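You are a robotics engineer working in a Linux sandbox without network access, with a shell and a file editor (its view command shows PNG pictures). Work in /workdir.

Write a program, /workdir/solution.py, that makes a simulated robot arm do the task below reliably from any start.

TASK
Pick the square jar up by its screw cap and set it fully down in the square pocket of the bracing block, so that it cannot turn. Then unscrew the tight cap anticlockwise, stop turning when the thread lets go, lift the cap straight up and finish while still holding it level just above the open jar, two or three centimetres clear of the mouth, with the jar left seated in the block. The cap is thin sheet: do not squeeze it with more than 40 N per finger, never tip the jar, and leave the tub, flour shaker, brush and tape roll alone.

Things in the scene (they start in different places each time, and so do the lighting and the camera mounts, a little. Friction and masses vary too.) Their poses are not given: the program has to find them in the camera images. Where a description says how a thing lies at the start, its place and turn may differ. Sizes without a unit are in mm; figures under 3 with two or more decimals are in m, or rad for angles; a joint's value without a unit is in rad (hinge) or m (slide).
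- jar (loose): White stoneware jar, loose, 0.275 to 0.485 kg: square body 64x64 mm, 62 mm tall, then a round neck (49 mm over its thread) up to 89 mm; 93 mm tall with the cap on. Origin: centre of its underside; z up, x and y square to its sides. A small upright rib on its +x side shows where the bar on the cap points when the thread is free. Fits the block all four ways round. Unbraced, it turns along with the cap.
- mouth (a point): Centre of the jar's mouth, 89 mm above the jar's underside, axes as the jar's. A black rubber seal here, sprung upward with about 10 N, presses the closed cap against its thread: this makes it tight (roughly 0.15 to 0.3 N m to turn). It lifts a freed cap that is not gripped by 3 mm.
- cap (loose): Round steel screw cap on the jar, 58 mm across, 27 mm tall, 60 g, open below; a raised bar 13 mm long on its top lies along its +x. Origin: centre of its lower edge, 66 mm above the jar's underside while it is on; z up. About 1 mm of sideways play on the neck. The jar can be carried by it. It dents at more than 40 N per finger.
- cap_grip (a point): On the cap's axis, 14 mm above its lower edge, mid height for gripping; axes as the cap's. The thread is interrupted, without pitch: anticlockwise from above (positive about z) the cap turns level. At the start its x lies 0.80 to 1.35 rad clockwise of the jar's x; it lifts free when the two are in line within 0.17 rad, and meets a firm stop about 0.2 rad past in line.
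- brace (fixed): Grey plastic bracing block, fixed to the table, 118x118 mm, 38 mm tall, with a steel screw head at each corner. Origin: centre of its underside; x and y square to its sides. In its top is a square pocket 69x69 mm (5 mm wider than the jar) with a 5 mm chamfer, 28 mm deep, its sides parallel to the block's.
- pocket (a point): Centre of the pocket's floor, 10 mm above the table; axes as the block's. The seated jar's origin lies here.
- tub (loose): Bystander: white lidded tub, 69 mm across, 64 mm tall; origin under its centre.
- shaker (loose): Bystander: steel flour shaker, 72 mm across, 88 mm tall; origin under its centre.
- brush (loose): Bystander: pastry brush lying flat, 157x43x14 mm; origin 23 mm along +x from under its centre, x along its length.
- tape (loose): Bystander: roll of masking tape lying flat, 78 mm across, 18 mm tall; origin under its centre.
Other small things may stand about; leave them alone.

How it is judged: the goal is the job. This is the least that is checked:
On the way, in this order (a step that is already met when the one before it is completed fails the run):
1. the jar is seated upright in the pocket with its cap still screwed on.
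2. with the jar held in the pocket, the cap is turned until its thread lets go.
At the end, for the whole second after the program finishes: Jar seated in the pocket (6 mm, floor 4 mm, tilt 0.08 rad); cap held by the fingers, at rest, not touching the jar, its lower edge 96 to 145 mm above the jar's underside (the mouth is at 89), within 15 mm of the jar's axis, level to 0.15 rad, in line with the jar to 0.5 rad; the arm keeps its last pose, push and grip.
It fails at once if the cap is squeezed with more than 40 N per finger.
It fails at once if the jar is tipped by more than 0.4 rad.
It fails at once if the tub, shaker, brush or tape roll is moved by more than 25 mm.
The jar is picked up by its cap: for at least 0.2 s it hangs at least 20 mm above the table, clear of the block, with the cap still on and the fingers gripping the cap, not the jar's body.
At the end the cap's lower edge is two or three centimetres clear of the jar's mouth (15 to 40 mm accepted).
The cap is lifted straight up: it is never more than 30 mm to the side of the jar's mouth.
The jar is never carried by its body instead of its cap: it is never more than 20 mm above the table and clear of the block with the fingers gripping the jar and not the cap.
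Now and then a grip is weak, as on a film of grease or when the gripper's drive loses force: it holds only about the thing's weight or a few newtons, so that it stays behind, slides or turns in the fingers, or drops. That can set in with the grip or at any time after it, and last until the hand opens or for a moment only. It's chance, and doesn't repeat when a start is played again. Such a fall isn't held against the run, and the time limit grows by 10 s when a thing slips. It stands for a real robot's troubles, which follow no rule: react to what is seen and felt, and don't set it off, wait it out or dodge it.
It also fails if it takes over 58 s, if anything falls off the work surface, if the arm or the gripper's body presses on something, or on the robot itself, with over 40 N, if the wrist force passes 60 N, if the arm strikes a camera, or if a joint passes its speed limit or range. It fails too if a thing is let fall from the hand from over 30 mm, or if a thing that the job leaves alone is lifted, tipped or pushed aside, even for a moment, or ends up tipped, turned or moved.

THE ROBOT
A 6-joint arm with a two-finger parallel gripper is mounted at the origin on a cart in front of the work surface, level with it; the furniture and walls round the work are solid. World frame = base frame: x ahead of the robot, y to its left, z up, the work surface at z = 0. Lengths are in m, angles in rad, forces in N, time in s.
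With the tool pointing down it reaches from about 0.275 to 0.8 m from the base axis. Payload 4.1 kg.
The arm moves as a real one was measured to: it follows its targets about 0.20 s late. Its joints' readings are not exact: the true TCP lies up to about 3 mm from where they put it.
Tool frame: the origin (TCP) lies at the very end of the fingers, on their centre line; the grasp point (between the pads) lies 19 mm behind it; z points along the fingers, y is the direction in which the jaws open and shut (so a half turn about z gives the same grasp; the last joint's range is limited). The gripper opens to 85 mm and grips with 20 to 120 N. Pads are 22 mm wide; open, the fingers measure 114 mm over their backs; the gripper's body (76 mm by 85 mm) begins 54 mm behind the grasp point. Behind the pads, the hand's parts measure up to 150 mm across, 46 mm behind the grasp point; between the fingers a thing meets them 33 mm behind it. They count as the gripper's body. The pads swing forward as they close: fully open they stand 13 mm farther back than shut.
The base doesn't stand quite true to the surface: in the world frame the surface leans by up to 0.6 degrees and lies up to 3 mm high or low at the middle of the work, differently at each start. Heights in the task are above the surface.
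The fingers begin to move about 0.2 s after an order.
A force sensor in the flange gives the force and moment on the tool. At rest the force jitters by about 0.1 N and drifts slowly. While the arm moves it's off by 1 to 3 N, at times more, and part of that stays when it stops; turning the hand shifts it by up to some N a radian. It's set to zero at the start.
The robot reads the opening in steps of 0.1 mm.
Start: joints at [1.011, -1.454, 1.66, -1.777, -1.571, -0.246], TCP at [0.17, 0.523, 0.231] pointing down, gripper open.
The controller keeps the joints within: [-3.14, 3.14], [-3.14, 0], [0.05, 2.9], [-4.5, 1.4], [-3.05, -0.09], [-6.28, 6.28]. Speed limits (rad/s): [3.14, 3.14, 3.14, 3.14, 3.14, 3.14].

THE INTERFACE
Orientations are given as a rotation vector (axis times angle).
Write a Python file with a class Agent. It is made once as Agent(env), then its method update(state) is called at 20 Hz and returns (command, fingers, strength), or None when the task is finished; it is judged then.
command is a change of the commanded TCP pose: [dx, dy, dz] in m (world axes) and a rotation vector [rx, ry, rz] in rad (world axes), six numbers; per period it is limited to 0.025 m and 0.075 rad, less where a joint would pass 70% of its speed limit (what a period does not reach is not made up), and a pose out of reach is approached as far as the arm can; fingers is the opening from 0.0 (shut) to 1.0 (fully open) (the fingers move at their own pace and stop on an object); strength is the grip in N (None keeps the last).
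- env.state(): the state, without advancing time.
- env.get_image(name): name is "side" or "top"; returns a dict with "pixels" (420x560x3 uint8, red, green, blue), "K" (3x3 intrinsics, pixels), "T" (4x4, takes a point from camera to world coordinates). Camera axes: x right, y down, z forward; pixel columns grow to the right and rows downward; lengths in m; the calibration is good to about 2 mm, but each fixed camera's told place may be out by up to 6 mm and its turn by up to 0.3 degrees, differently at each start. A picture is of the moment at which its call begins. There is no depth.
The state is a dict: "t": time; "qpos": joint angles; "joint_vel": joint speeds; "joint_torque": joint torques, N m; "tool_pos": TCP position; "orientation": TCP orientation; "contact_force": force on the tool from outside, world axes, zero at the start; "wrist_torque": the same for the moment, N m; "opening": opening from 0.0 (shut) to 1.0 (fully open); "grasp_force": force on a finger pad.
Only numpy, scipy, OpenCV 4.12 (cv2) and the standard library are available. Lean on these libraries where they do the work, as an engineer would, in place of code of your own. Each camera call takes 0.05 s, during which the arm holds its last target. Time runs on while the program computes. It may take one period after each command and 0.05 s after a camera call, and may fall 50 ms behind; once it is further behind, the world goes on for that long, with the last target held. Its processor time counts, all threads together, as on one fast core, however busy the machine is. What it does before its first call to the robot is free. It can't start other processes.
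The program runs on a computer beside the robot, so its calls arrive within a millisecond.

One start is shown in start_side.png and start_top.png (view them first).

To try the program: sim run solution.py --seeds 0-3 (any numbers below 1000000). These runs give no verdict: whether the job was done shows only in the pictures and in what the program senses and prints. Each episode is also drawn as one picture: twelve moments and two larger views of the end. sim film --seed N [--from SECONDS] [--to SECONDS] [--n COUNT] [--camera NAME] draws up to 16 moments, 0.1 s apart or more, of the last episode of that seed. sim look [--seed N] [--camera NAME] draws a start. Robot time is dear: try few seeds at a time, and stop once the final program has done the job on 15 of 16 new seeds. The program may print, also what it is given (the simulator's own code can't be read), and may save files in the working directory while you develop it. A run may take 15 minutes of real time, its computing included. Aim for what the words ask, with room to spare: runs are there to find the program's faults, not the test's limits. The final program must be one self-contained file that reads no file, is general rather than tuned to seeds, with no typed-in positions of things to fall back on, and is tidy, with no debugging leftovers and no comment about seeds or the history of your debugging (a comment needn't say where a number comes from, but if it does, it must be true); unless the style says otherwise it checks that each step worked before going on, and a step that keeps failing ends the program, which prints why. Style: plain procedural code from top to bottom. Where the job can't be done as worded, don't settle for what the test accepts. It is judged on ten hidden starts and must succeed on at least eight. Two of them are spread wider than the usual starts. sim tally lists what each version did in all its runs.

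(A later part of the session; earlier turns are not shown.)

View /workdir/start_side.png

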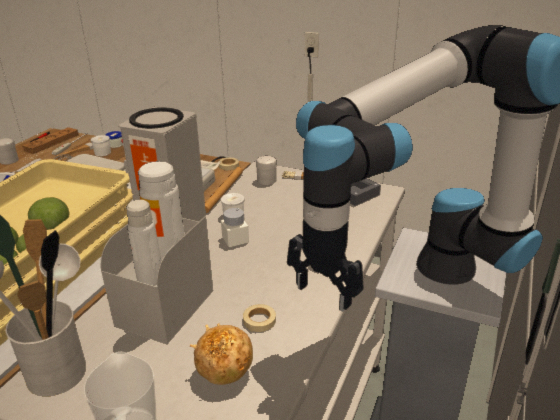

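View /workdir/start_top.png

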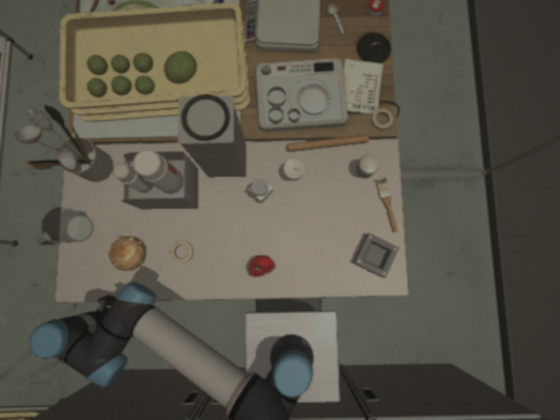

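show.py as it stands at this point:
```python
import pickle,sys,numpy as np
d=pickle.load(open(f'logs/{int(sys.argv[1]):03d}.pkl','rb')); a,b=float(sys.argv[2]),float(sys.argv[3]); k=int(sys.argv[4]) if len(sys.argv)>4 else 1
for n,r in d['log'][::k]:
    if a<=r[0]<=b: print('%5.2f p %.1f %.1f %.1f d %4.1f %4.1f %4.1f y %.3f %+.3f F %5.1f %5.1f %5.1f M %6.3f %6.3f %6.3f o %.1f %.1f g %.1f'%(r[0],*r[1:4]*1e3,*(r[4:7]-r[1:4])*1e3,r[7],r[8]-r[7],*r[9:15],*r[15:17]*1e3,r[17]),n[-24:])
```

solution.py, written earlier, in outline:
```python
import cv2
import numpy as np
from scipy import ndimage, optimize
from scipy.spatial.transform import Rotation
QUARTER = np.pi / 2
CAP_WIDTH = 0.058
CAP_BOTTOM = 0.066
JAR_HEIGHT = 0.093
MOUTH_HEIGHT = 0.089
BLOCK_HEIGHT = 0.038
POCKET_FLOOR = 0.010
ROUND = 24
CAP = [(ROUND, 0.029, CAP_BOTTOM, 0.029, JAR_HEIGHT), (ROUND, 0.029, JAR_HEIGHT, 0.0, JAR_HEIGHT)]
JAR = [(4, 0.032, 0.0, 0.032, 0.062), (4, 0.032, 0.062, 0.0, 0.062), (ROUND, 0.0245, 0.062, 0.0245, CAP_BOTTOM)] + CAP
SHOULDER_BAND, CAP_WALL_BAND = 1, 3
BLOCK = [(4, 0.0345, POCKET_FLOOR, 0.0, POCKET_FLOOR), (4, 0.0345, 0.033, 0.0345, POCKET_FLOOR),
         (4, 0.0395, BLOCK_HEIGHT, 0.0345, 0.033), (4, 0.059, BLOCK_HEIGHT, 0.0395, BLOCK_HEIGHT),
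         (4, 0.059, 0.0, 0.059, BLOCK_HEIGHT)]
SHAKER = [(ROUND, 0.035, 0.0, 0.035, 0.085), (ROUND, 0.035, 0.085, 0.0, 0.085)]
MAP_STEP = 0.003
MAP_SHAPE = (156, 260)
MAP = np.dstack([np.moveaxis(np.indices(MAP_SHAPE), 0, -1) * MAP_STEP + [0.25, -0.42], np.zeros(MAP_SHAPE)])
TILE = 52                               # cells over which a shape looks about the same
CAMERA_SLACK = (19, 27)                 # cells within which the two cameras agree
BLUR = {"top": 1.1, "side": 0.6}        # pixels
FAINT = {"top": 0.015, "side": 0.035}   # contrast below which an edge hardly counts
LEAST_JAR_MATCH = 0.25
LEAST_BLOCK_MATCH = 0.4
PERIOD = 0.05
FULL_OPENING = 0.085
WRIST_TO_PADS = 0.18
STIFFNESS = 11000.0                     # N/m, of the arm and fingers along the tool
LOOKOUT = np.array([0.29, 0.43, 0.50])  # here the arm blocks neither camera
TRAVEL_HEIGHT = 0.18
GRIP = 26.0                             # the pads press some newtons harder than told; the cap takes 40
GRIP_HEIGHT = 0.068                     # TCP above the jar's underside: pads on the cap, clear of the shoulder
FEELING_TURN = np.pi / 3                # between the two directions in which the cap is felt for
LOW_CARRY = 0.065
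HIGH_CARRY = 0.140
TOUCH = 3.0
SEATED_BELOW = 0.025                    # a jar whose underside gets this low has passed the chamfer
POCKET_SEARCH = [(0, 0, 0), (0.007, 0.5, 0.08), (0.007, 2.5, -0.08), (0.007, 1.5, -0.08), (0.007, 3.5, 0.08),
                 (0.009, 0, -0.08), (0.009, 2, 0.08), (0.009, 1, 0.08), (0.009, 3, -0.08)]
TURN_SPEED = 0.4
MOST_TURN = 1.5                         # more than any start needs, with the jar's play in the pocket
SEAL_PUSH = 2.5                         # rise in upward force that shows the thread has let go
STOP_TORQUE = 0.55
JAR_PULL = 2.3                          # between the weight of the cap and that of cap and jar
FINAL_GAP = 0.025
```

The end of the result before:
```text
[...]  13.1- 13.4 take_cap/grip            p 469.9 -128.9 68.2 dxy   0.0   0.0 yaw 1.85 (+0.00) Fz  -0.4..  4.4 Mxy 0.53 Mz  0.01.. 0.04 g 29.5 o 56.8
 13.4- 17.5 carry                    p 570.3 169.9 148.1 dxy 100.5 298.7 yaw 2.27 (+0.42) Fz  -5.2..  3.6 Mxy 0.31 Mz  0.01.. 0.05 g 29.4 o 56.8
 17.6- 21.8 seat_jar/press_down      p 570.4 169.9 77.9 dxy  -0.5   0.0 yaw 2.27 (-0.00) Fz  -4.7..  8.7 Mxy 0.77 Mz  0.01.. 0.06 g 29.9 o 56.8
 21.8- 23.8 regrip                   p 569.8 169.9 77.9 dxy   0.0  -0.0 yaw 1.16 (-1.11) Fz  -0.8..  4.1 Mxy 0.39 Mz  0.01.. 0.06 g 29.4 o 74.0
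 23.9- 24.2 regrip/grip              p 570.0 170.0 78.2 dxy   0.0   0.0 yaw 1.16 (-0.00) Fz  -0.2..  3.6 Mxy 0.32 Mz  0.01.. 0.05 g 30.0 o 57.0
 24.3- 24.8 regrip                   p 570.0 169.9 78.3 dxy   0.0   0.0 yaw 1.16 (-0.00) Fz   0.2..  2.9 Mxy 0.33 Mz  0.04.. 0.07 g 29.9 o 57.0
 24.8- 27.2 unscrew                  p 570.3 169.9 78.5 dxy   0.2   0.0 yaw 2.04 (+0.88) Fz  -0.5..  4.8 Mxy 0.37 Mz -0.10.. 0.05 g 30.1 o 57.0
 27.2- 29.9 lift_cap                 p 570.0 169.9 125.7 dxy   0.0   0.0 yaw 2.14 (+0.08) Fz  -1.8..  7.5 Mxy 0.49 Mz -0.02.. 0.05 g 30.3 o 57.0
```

```bash
cd /workdir; python3 -c "
import pickle,cv2,numpy as np
d=pickle.load(open('logs/002.pkl','rb'))
print([(n,t) for n,t,_ in d['ims']])
S=[i for n,t,i in d['ims'] if n=='side']
cv2.imwrite('v.png',np.hstack([cv2.resize(s['pixels'][130:290,190:350,::-1],None,fx=6,fy=6,interpolation=cv2.INTER_CUBIC) for s in (S[0],S[-1])]))"; python3 show.py 2 8.4 9.3; python3 show.py 2 12 13.3; python3 show.py 2 19.3 20.1
```

View /workdir/v.png

```text
[('top', 1.4), ('side', 1.4), ('side', 36.3917), ('top', 36.3917)]
 8.44 p 581.6 169.5 68.0 d -0.0  0.0 -0.0 y -1.017 +0.000 F  -1.3  -1.7   0.5 M  0.001 -0.023 -0.038 o 64.3 59.8 g 0.0 t/take_cap/centre_on_cap
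 8.49 p 581.6 169.5 68.0 d -0.0  0.0 -0.0 y -1.017 +0.000 F  -1.2  -1.4   0.4 M  0.000 -0.017 -0.024 o 63.5 58.9 g 0.0 t/take_cap/centre_on_cap
 8.54 p 581.6 169.5 68.0 d -0.0 -0.0 -0.0 y -1.017 +0.000 F  -1.4  -1.3   0.6 M -0.008 -0.010 -0.029 o 62.6 58.0 g 0.0 t/take_cap/centre_on_cap
 8.59 p 581.6 169.5 68.0 d -0.0 -0.0 -0.0 y -1.017 +0.000 F  -1.3  -1.6   0.3 M -0.006 -0.023 -0.039 o 61.6 57.1 g 0.0 t/take_cap/centre_on_cap
 8.64 p 581.6 169.5 68.0 d -0.0 -0.0 -0.0 y -1.017 -0.000 F  -1.4  -1.9   0.5 M  0.011 -0.023 -0.010 o 60.7 56.2 g 0.0 t/take_cap/centre_on_cap
 8.69 p 581.6 169.6 68.0 d -0.2  0.3 -0.0 y -1.017 -0.000 F  -2.1  -1.2   0.9 M  0.123  0.097 -0.012 o 59.9 59.9 g 0.3 e_cap/centre_on_cap/move
 8.74 p 581.6 169.6 68.0 d -0.5  0.8 -0.0 y -1.017 -0.000 F  -1.3  -1.3   0.1 M  0.040 -0.010 -0.026 o 59.0 59.9 g 0.1 e_cap/centre_on_cap/move
 8.79 p 581.6 169.6 68.0 d -0.5  0.7 -0.0 y -1.017 -0.000 F  -1.3  -1.5   0.6 M  0.018 -0.005 -0.021 o 58.0 59.9 g 0.1 cap/centre_on_cap/settle
 8.84 p 581.6 169.7 68.1 d -0.4  0.6 -0.1 y -1.017 -0.000 F  -1.2  -2.3   1.9 M -0.161  0.010 -0.019 o 57.2 59.9 g 6.9 cap/centre_on_cap/settle
 8.89 p 581.6 169.8 68.2 d -0.4  0.5 -0.2 y -1.017 +0.000 F  -0.9  -2.4   2.4 M -0.235 -0.058 -0.029 o 56.8 85.0 g 27.3 ket/take_cap/set_opening
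 8.94 p 581.4 170.0 68.1 d -0.2  0.3 -0.1 y -1.017 +0.000 F  -1.1  -1.5   0.0 M  0.013 -0.015 -0.029 o 59.8 85.0 g 0.0 ket/take_cap/set_opening
 8.99 p 581.3 170.1 68.0 d -0.1  0.2 -0.0 y -1.017 +0.000 F  -1.3  -1.4   0.3 M -0.001  0.006 -0.019 o 59.9 85.0 g 0.0 ket/take_cap/set_opening
 9.04 p 581.2 170.2 68.0 d -0.1  0.1 -0.0 y -1.017 +0.000 F  -0.8  -1.8   0.1 M -0.005 -0.025 -0.025 o 59.9 85.0 g 0.0 ket/take_cap/set_opening
 9.09 p 581.2 170.2 68.0 d -0.1  0.1 -0.0 y -1.017 +0.000 F  -1.1  -1.9   0.2 M  0.007 -0.029 -0.024 o 59.9 85.0 g 0.0 ket/take_cap/set_opening
 9.14 p 581.2 170.3 68.0 d -0.0  0.0  0.0 y -1.017 +0.000 F  -0.9  -1.6   0.1 M -0.002  0.016 -0.017 o 65.6 85.0 g 0.0 ket/take_cap/set_opening
 9.19 p 581.2 170.3 68.0 d -0.0  0.0 -0.0 y -1.017 +0.000 F  -0.9  -1.6   0.2 M -0.006  0.003 -0.030 o 72.6 85.0 g 0.0 ket/take_cap/set_opening
 9.24 p 581.1 170.3 68.0 d -0.0  0.0 -0.0 y -1.017 -0.000 F  -1.0  -1.6  -0.1 M  0.007  0.000 -0.005 o 79.2 85.0 g 0.0 ket/take_cap/set_opening
 9.29 p 581.1 170.3 68.0 d -0.0  0.0 -0.0 y -1.017 +0.005 F  -1.0  -1.7   0.0 M  0.003 -0.014 -0.029 o 84.6 85.0 g 0.0 _in_pocket/take_cap/move
12.04 p 581.1 170.3 68.0 d  0.0 -0.0  0.0 y 0.030 -0.000 F   0.6  -0.3   0.1 M  0.005 -0.008  0.004 o 68.8 64.3 g 0.0 t/take_cap/centre_on_cap
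12.09 p 581.1 170.3 68.0 d -0.0 -0.0 -0.0 y 0.030 +0.000 F   0.9   0.0   0.3 M -0.009  0.002 -0.008 o 67.9 63.4 g 0.0 t/take_cap/centre_on_cap
12.14 p 581.1 170.3 68.0 d -0.7 -0.4 -0.0 y 0.030 -0.000 F   0.5   0.3   0.4 M -0.016  0.102  0.005 o 67.1 67.1 g 0.2 e_cap/centre_on_cap/move
12.19 p 581.1 170.3 68.0 d -2.2 -1.4 -0.0 y 0.030 -0.000 F   0.5   0.5   0.4 M -0.010  0.030 -0.015 o 66.2 67.1 g 0.1 e_cap/centre_on_cap/move
12.24 p 581.1 170.2 68.0 d -3.7 -2.3 -0.0 y 0.030 +0.000 F   1.2   0.2  -0.0 M  0.012 -0.017 -0.014 o 65.2 67.1 g 0.0 e_cap/centre_on_cap/move
12.29 p 580.8 170.1 68.0 d -4.1 -2.5 -0.0 y 0.030 +0.000 F   1.2   0.3  -0.2 M  0.014 -0.035  0.014 o 64.3 67.1 g 0.0 e_cap/centre_on_cap/move
12.34 p 580.1 169.7 68.0 d -3.5 -2.1  0.0 y 0.030 +0.000 F   1.2   0.2   0.1 M  0.016 -0.005 -0.013 o 63.5 67.1 g 0.0 cap/centre_on_cap/settle
12.39 p 579.2 169.1 68.0 d -2.6 -1.6  0.0 y 0.030 -0.000 F   0.7   0.5   0.4 M -0.014  0.017  0.004 o 66.8 67.1 g 0.0 cap/centre_on_cap/settle
12.44 p 578.4 168.6 68.0 d -1.8 -1.1  0.0 y 0.030 +0.000 F   1.1   0.3  -0.0 M -0.013  0.017  0.012 o 67.1 67.1 g 0.0 cap/centre_on_cap/settle
12.49 p 577.8 168.3 68.0 d -1.1 -0.7  0.0 y 0.030 +0.000 F   0.8  -0.2  -0.3 M -0.027  0.028 -0.002 o 67.1 67.1 g 0.0 cap/centre_on_cap/settle
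12.54 p 577.4 168.0 68.0 d -0.7 -0.4 -0.0 y 0.030 +0.000 F   0.6   0.5  -0.1 M -0.020  0.009  0.015 o 67.1 67.1 g 0.0 cap/centre_on_cap/settle
12.59 p 577.1 167.8 68.0 d -0.5 -0.3 -0.0 y 0.030 +0.000 F   0.5   0.1  -0.4 M -0.010  0.022 -0.012 o 67.1 0.0 g 0.0 _in_pocket/take_cap/grip
12.64 p 576.9 167.7 68.0 d -0.3 -0.2 -0.0 y 0.030 +0.000 F   0.2   0.1   0.3 M -0.021  0.020 -0.001 o 67.1 0.0 g 0.0 _in_pocket/take_cap/grip
12.69 p 576.8 167.7 68.0 d -0.2 -0.1 -0.0 y 0.030 +0.000 F   0.5   0.2   0.2 M -0.001  0.019  0.015 o 67.1 0.0 g 0.0 _in_pocket/take_cap/grip
12.74 p 576.8 167.6 68.0 d -0.1 -0.1 -0.0 y 0.030 +0.000 F   0.6   0.6   0.0 M -0.015 -0.002 -0.005 o 67.1 0.0 g 0.0 _in_pocket/take_cap/grip
12.79 p 576.7 167.6 68.0 d -0.1 -0.0 -0.0 y 0.030 +0.000 F   0.4   0.3  -0.1 M -0.017 -0.020 -0.007 o 67.1 0.0 g 0.0 _in_pocket/take_cap/grip
12.84 p 576.7 167.6 68.0 d -0.0 -0.0 -0.0 y 0.030 -0.000 F   1.0   0.5  -0.1 M -0.015 -0.005 -0.011 o 61.4 0.0 g 0.0 _in_pocket/take_cap/grip
12.89 p 576.9 167.6 68.2 d -0.2 -0.0 -0.2 y 0.030 -0.000 F  -1.0   1.1   7.1 M -0.040  0.366  0.004 o 57.0 0.0 g 30.1 _in_pocket/take_cap/grip
12.94 p 576.9 167.6 68.3 d -0.2 -0.0 -0.3 y 0.030 -0.000 F   0.0   0.2   3.6 M -0.015  0.107  0.006 o 57.0 0.0 g 29.8 _in_pocket/take_cap/grip
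12.99 p 576.9 167.6 68.3 d -0.2 -0.0  0.1 y 0.030 -0.000 F   0.3   0.2   3.5 M -0.015  0.090  0.013 o 57.0 0.0 g 29.8 arry/move_to_height/move
13.04 p 576.9 167.6 68.3 d -0.2 -0.0  1.4 y 0.030 -0.000 F   0.3   0.4   3.4 M  0.004  0.082  0.006 o 57.0 0.0 g 29.8 arry/move_to_height/move
13.09 p 576.9 167.6 68.4 d -0.2 -0.0  3.6 y 0.030 +0.000 F   0.6   0.7   2.3 M  0.023 -0.066 -0.013 o 57.0 0.0 g 29.7 arry/move_to_height/move
13.14 p 576.8 167.6 68.5 d -0.1 -0.0  6.3 y 0.030 +0.000 F   1.2   0.5  -1.5 M  0.009 -0.191  0.009 o 57.0 0.0 g 29.4 arry/move_to_height/move
13.19 p 576.5 167.6 68.7 d  0.2 -0.0  9.6 y 0.030 -0.000 F   0.4  -0.1  -4.6 M -0.012  0.023 -0.001 o 57.0 0.0 g 29.2 arry/move_to_height/move
13.24 p 576.4 167.5 69.7 d  0.3  0.0 12.9 y 0.030 -0.000 F   0.2   0.6  -4.6 M  0.006  0.020  0.019 o 57.0 0.0 g 29.2 arry/move_to_height/move
13.29 p 576.4 167.5 71.3 d  0.3  0.0 16.0 y 0.030 +0.000 F   0.8   1.5  -3.9 M -0.015 -0.007  0.006 o 57.0 0.0 g 29.2 arry/move_to_height/move
19.34 p 474.1 -175.6 106.0 d  0.2 -0.1 -3.6 y 1.014 -0.000 F  -0.4   2.9  -3.1 M -0.035 -0.011  0.024 o 57.0 0.0 g 29.2 cket/seat_jar/press_down
19.39 p 474.1 -175.6 105.2 d  0.2 -0.1 -3.6 y 1.014 +0.000 F  -0.2   3.3  -3.3 M -0.031 -0.007  0.034 o 57.0 0.0 g 29.2 cket/seat_jar/press_down
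19.44 p 474.1 -175.6 104.4 d  0.2 -0.1 -3.6 y 1.014 -0.000 F   0.1   3.0  -3.7 M -0.023 -0.003  0.020 o 57.0 0.0 g 29.2 cket/seat_jar/press_down
19.49 p 474.1 -175.6 103.6 d  0.2 -0.1 -3.6 y 1.014 -0.000 F  -1.1   3.4  -1.6 M -0.058  0.136  0.039 o 57.0 0.0 g 29.4 cket/seat_jar/press_down
19.54 p 474.3 -175.7 103.0 d -0.0  0.0 -0.3 y 1.014 -0.000 F  -1.8   4.3   4.7 M  0.057  0.229  0.060 o 57.0 0.0 g 29.9 cket/seat_jar/press_down
19.59 p 474.5 -175.8 102.5 d -0.2  0.1 -0.3 y 1.014 -0.000 F  -3.3   3.8   7.3 M  0.112  0.313  0.028 o 57.0 0.0 g 30.1 cket/seat_jar/press_down
19.64 p 474.5 -175.8 102.2 d -0.3  0.2 -0.3 y 1.014 -0.000 F  -3.0   4.2   7.4 M  0.147  0.359  0.027 o 57.0 0.0 g 30.1 cket/seat_jar/press_down
19.69 p 474.5 -175.8 102.2 d -0.3  0.2 -0.3 y 1.014 -0.000 F  -2.6   3.6   6.4 M  0.068  0.192  0.052 o 57.0 0.0 g 30.0 cket/seat_jar/press_down
19.74 p 474.5 -175.9 102.3 d -0.3  0.2 -0.3 y 1.014 -0.000 F  -2.2   3.5   5.7 M -0.005  0.073  0.048 o 57.0 0.0 g 30.0 cket/seat_jar/press_down
19.79 p 474.5 -175.8 102.3 d -0.3  0.2 -0.3 y 1.014 -0.000 F  -1.8   3.8   5.7 M -0.022  0.052  0.041 o 57.0 0.0 g 29.9 cket/seat_jar/press_down
19.84 p 474.5 -175.8 102.3 d -0.3  0.2 -0.3 y 1.014 -0.000 F  -1.7   3.3   5.4 M -0.021  0.027  0.027 o 57.0 0.0 g 29.9 cket/seat_jar/press_down
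19.89 p 474.5 -175.8 102.3 d -0.3  0.2 -0.3 y 1.014 -0.000 F  -1.8   3.3   4.6 M -0.050 -0.017  0.028 o 57.0 0.0 g 29.9 cket/seat_jar/press_down
19.94 p 474.5 -175.8 102.4 d -0.3  0.2 -0.3 y 1.014 -0.000 F  -1.5   3.8   4.6 M -0.084 -0.044  0.038 o 57.0 0.0 g 29.9 cket/seat_jar/press_down
19.99 p 474.5 -175.8 102.4 d -0.2  0.2 -0.3 y 1.014 +0.000 F  -1.3   3.4   4.5 M -0.091 -0.067  0.035 o 57.0 0.0 g 29.9 cket/seat_jar/press_down
20.04 p 474.4 -175.8 102.4 d -0.2  0.2  0.9 y 1.014 -0.000 F  -1.2   3.2   4.4 M -0.077 -0.085  0.039 o 57.0 0.0 g 29.9 _jar/move_to_height/move
20.09 p 474.5 -175.8 102.4 d -0.2  0.2  3.6 y 1.014 -0.000 F  -1.3   3.2   4.4 M -0.100 -0.110  0.046 o 57.0 0.0 g 29.8 _jar/move_to_height/move
```

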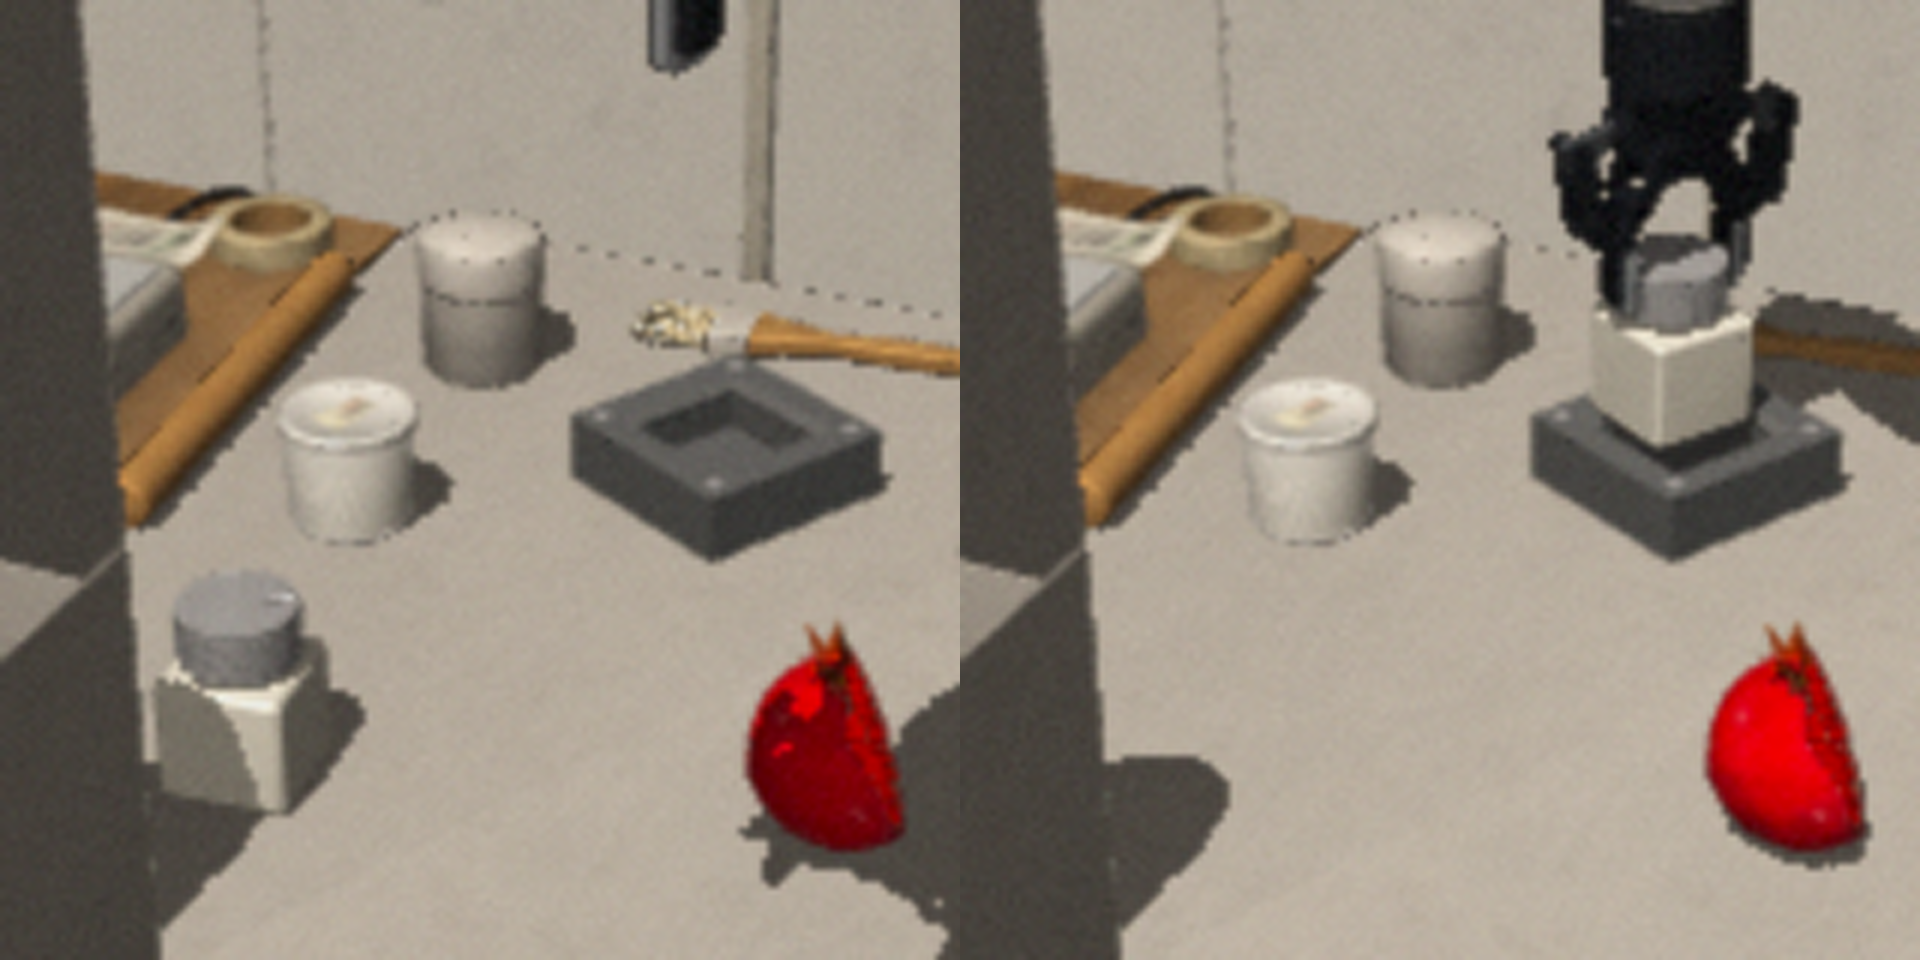

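```bash
cd /workdir; cat > an.py <<'E'
import pickle,sys,numpy as np,cv2
import solution as S
np.set_printoptions(precision=4,suppress=True)
d=pickle.load(open('logs/002.pkl','rb'))
class E:
    def __init__(s,i): s.i=i
    def get_image(s,n): return s.i
V=[S.take_view(E(i),n) for n,t,i in d['ims']]
top,side,side1=V[0],V[1],V[2]
def draw(v,items,c,half=32):
    im=cv2.resize(cv2.getRectSubPix(v['pixels'].astype(np.uint8),(2*half,2*half),tuple(map(float,c))),None,fx=8,fy=8,interpolation=cv2.INTER_CUBIC)[...,::-1].copy(); raw=im.copy()
    for sh,q,y in items:
        L=np.zeros(im.shape[:2],np.uint8)
        for g,x in S.faces(v,sh,np.array(q),y): cv2.fillConvexPoly(L,np.round((x-c+half)*8-.5).astype(np.int32),int(g))
        im[((L!=np.roll(L,1,0))|(L!=np.roll(L,1,1)))]=(0,0,255)
    return np.vstack([raw,im])
def one(v,sh,p,y):
    from scipy import optimize
    p=np.array(p)
    for _ in range(2):
        f=S.misfit_function(v,sh,p,y); r=optimize.minimize(lambda s:np.sum(np.abs(f(p+[s[0]*1e-3,s[1]*1e-3,0],y+s[2]*.02))),[0,0,0],method='Nelder-Mead',options=dict(initial_simplex=np.vstack([[0,0,0],3*np.eye(3)]),xatol=.1,fatol=5))
        p=p+[r.x[0]*1e-3,r.x[1]*1e-3,0]; y+=r.x[2]*.02
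    return p,y
bt=one(top,S.BLOCK,[.479,-.172,0],1.07); bs=one(side,S.BLOCK,[.479,-.152,0],1.07)
jt=one(top,S.JAR,[.583,.172,0],.1); js=one(side,S.JAR,[.581,.18,0],.1)
j1=one(side1,S.JAR[:2],[.49,-.16,.038],1.0)
print(bt,bs,jt,js,j1,sep='\n'); print(d['log'][-1][1][1:4])
c=lambda v,p:np.round(S.project(v,np.array(p)+[0,0,.04]))
cv2.imwrite('v.png',np.hstack([draw(top,[(S.BLOCK,*bt)],c(top,bt[0])),draw(top,[(S.JAR,*jt)],c(top,jt[0])),draw(side1,[(S.BLOCK,*bs),(S.JAR[:2],*j1)],c(side,bs[0]))]))
E
python3 an.py
```

View /workdir/v.png

```text
(array([ 0.476 , -0.1748,  0.    ]), np.float64(1.0827349562576372))
(array([ 0.4754, -0.1542,  0.    ]), np.float64(1.0727484230063824))
(array([0.5805, 0.1683, 0.    ]), np.float64(0.13102301768072908))
(array([0.5786, 0.1803, 0.    ]), np.float64(0.1216055115191482))
(array([ 0.4894, -0.167 ,  0.038 ]), np.float64(1.126462025955635))
[ 0.4823 -0.18    0.103 ]
```

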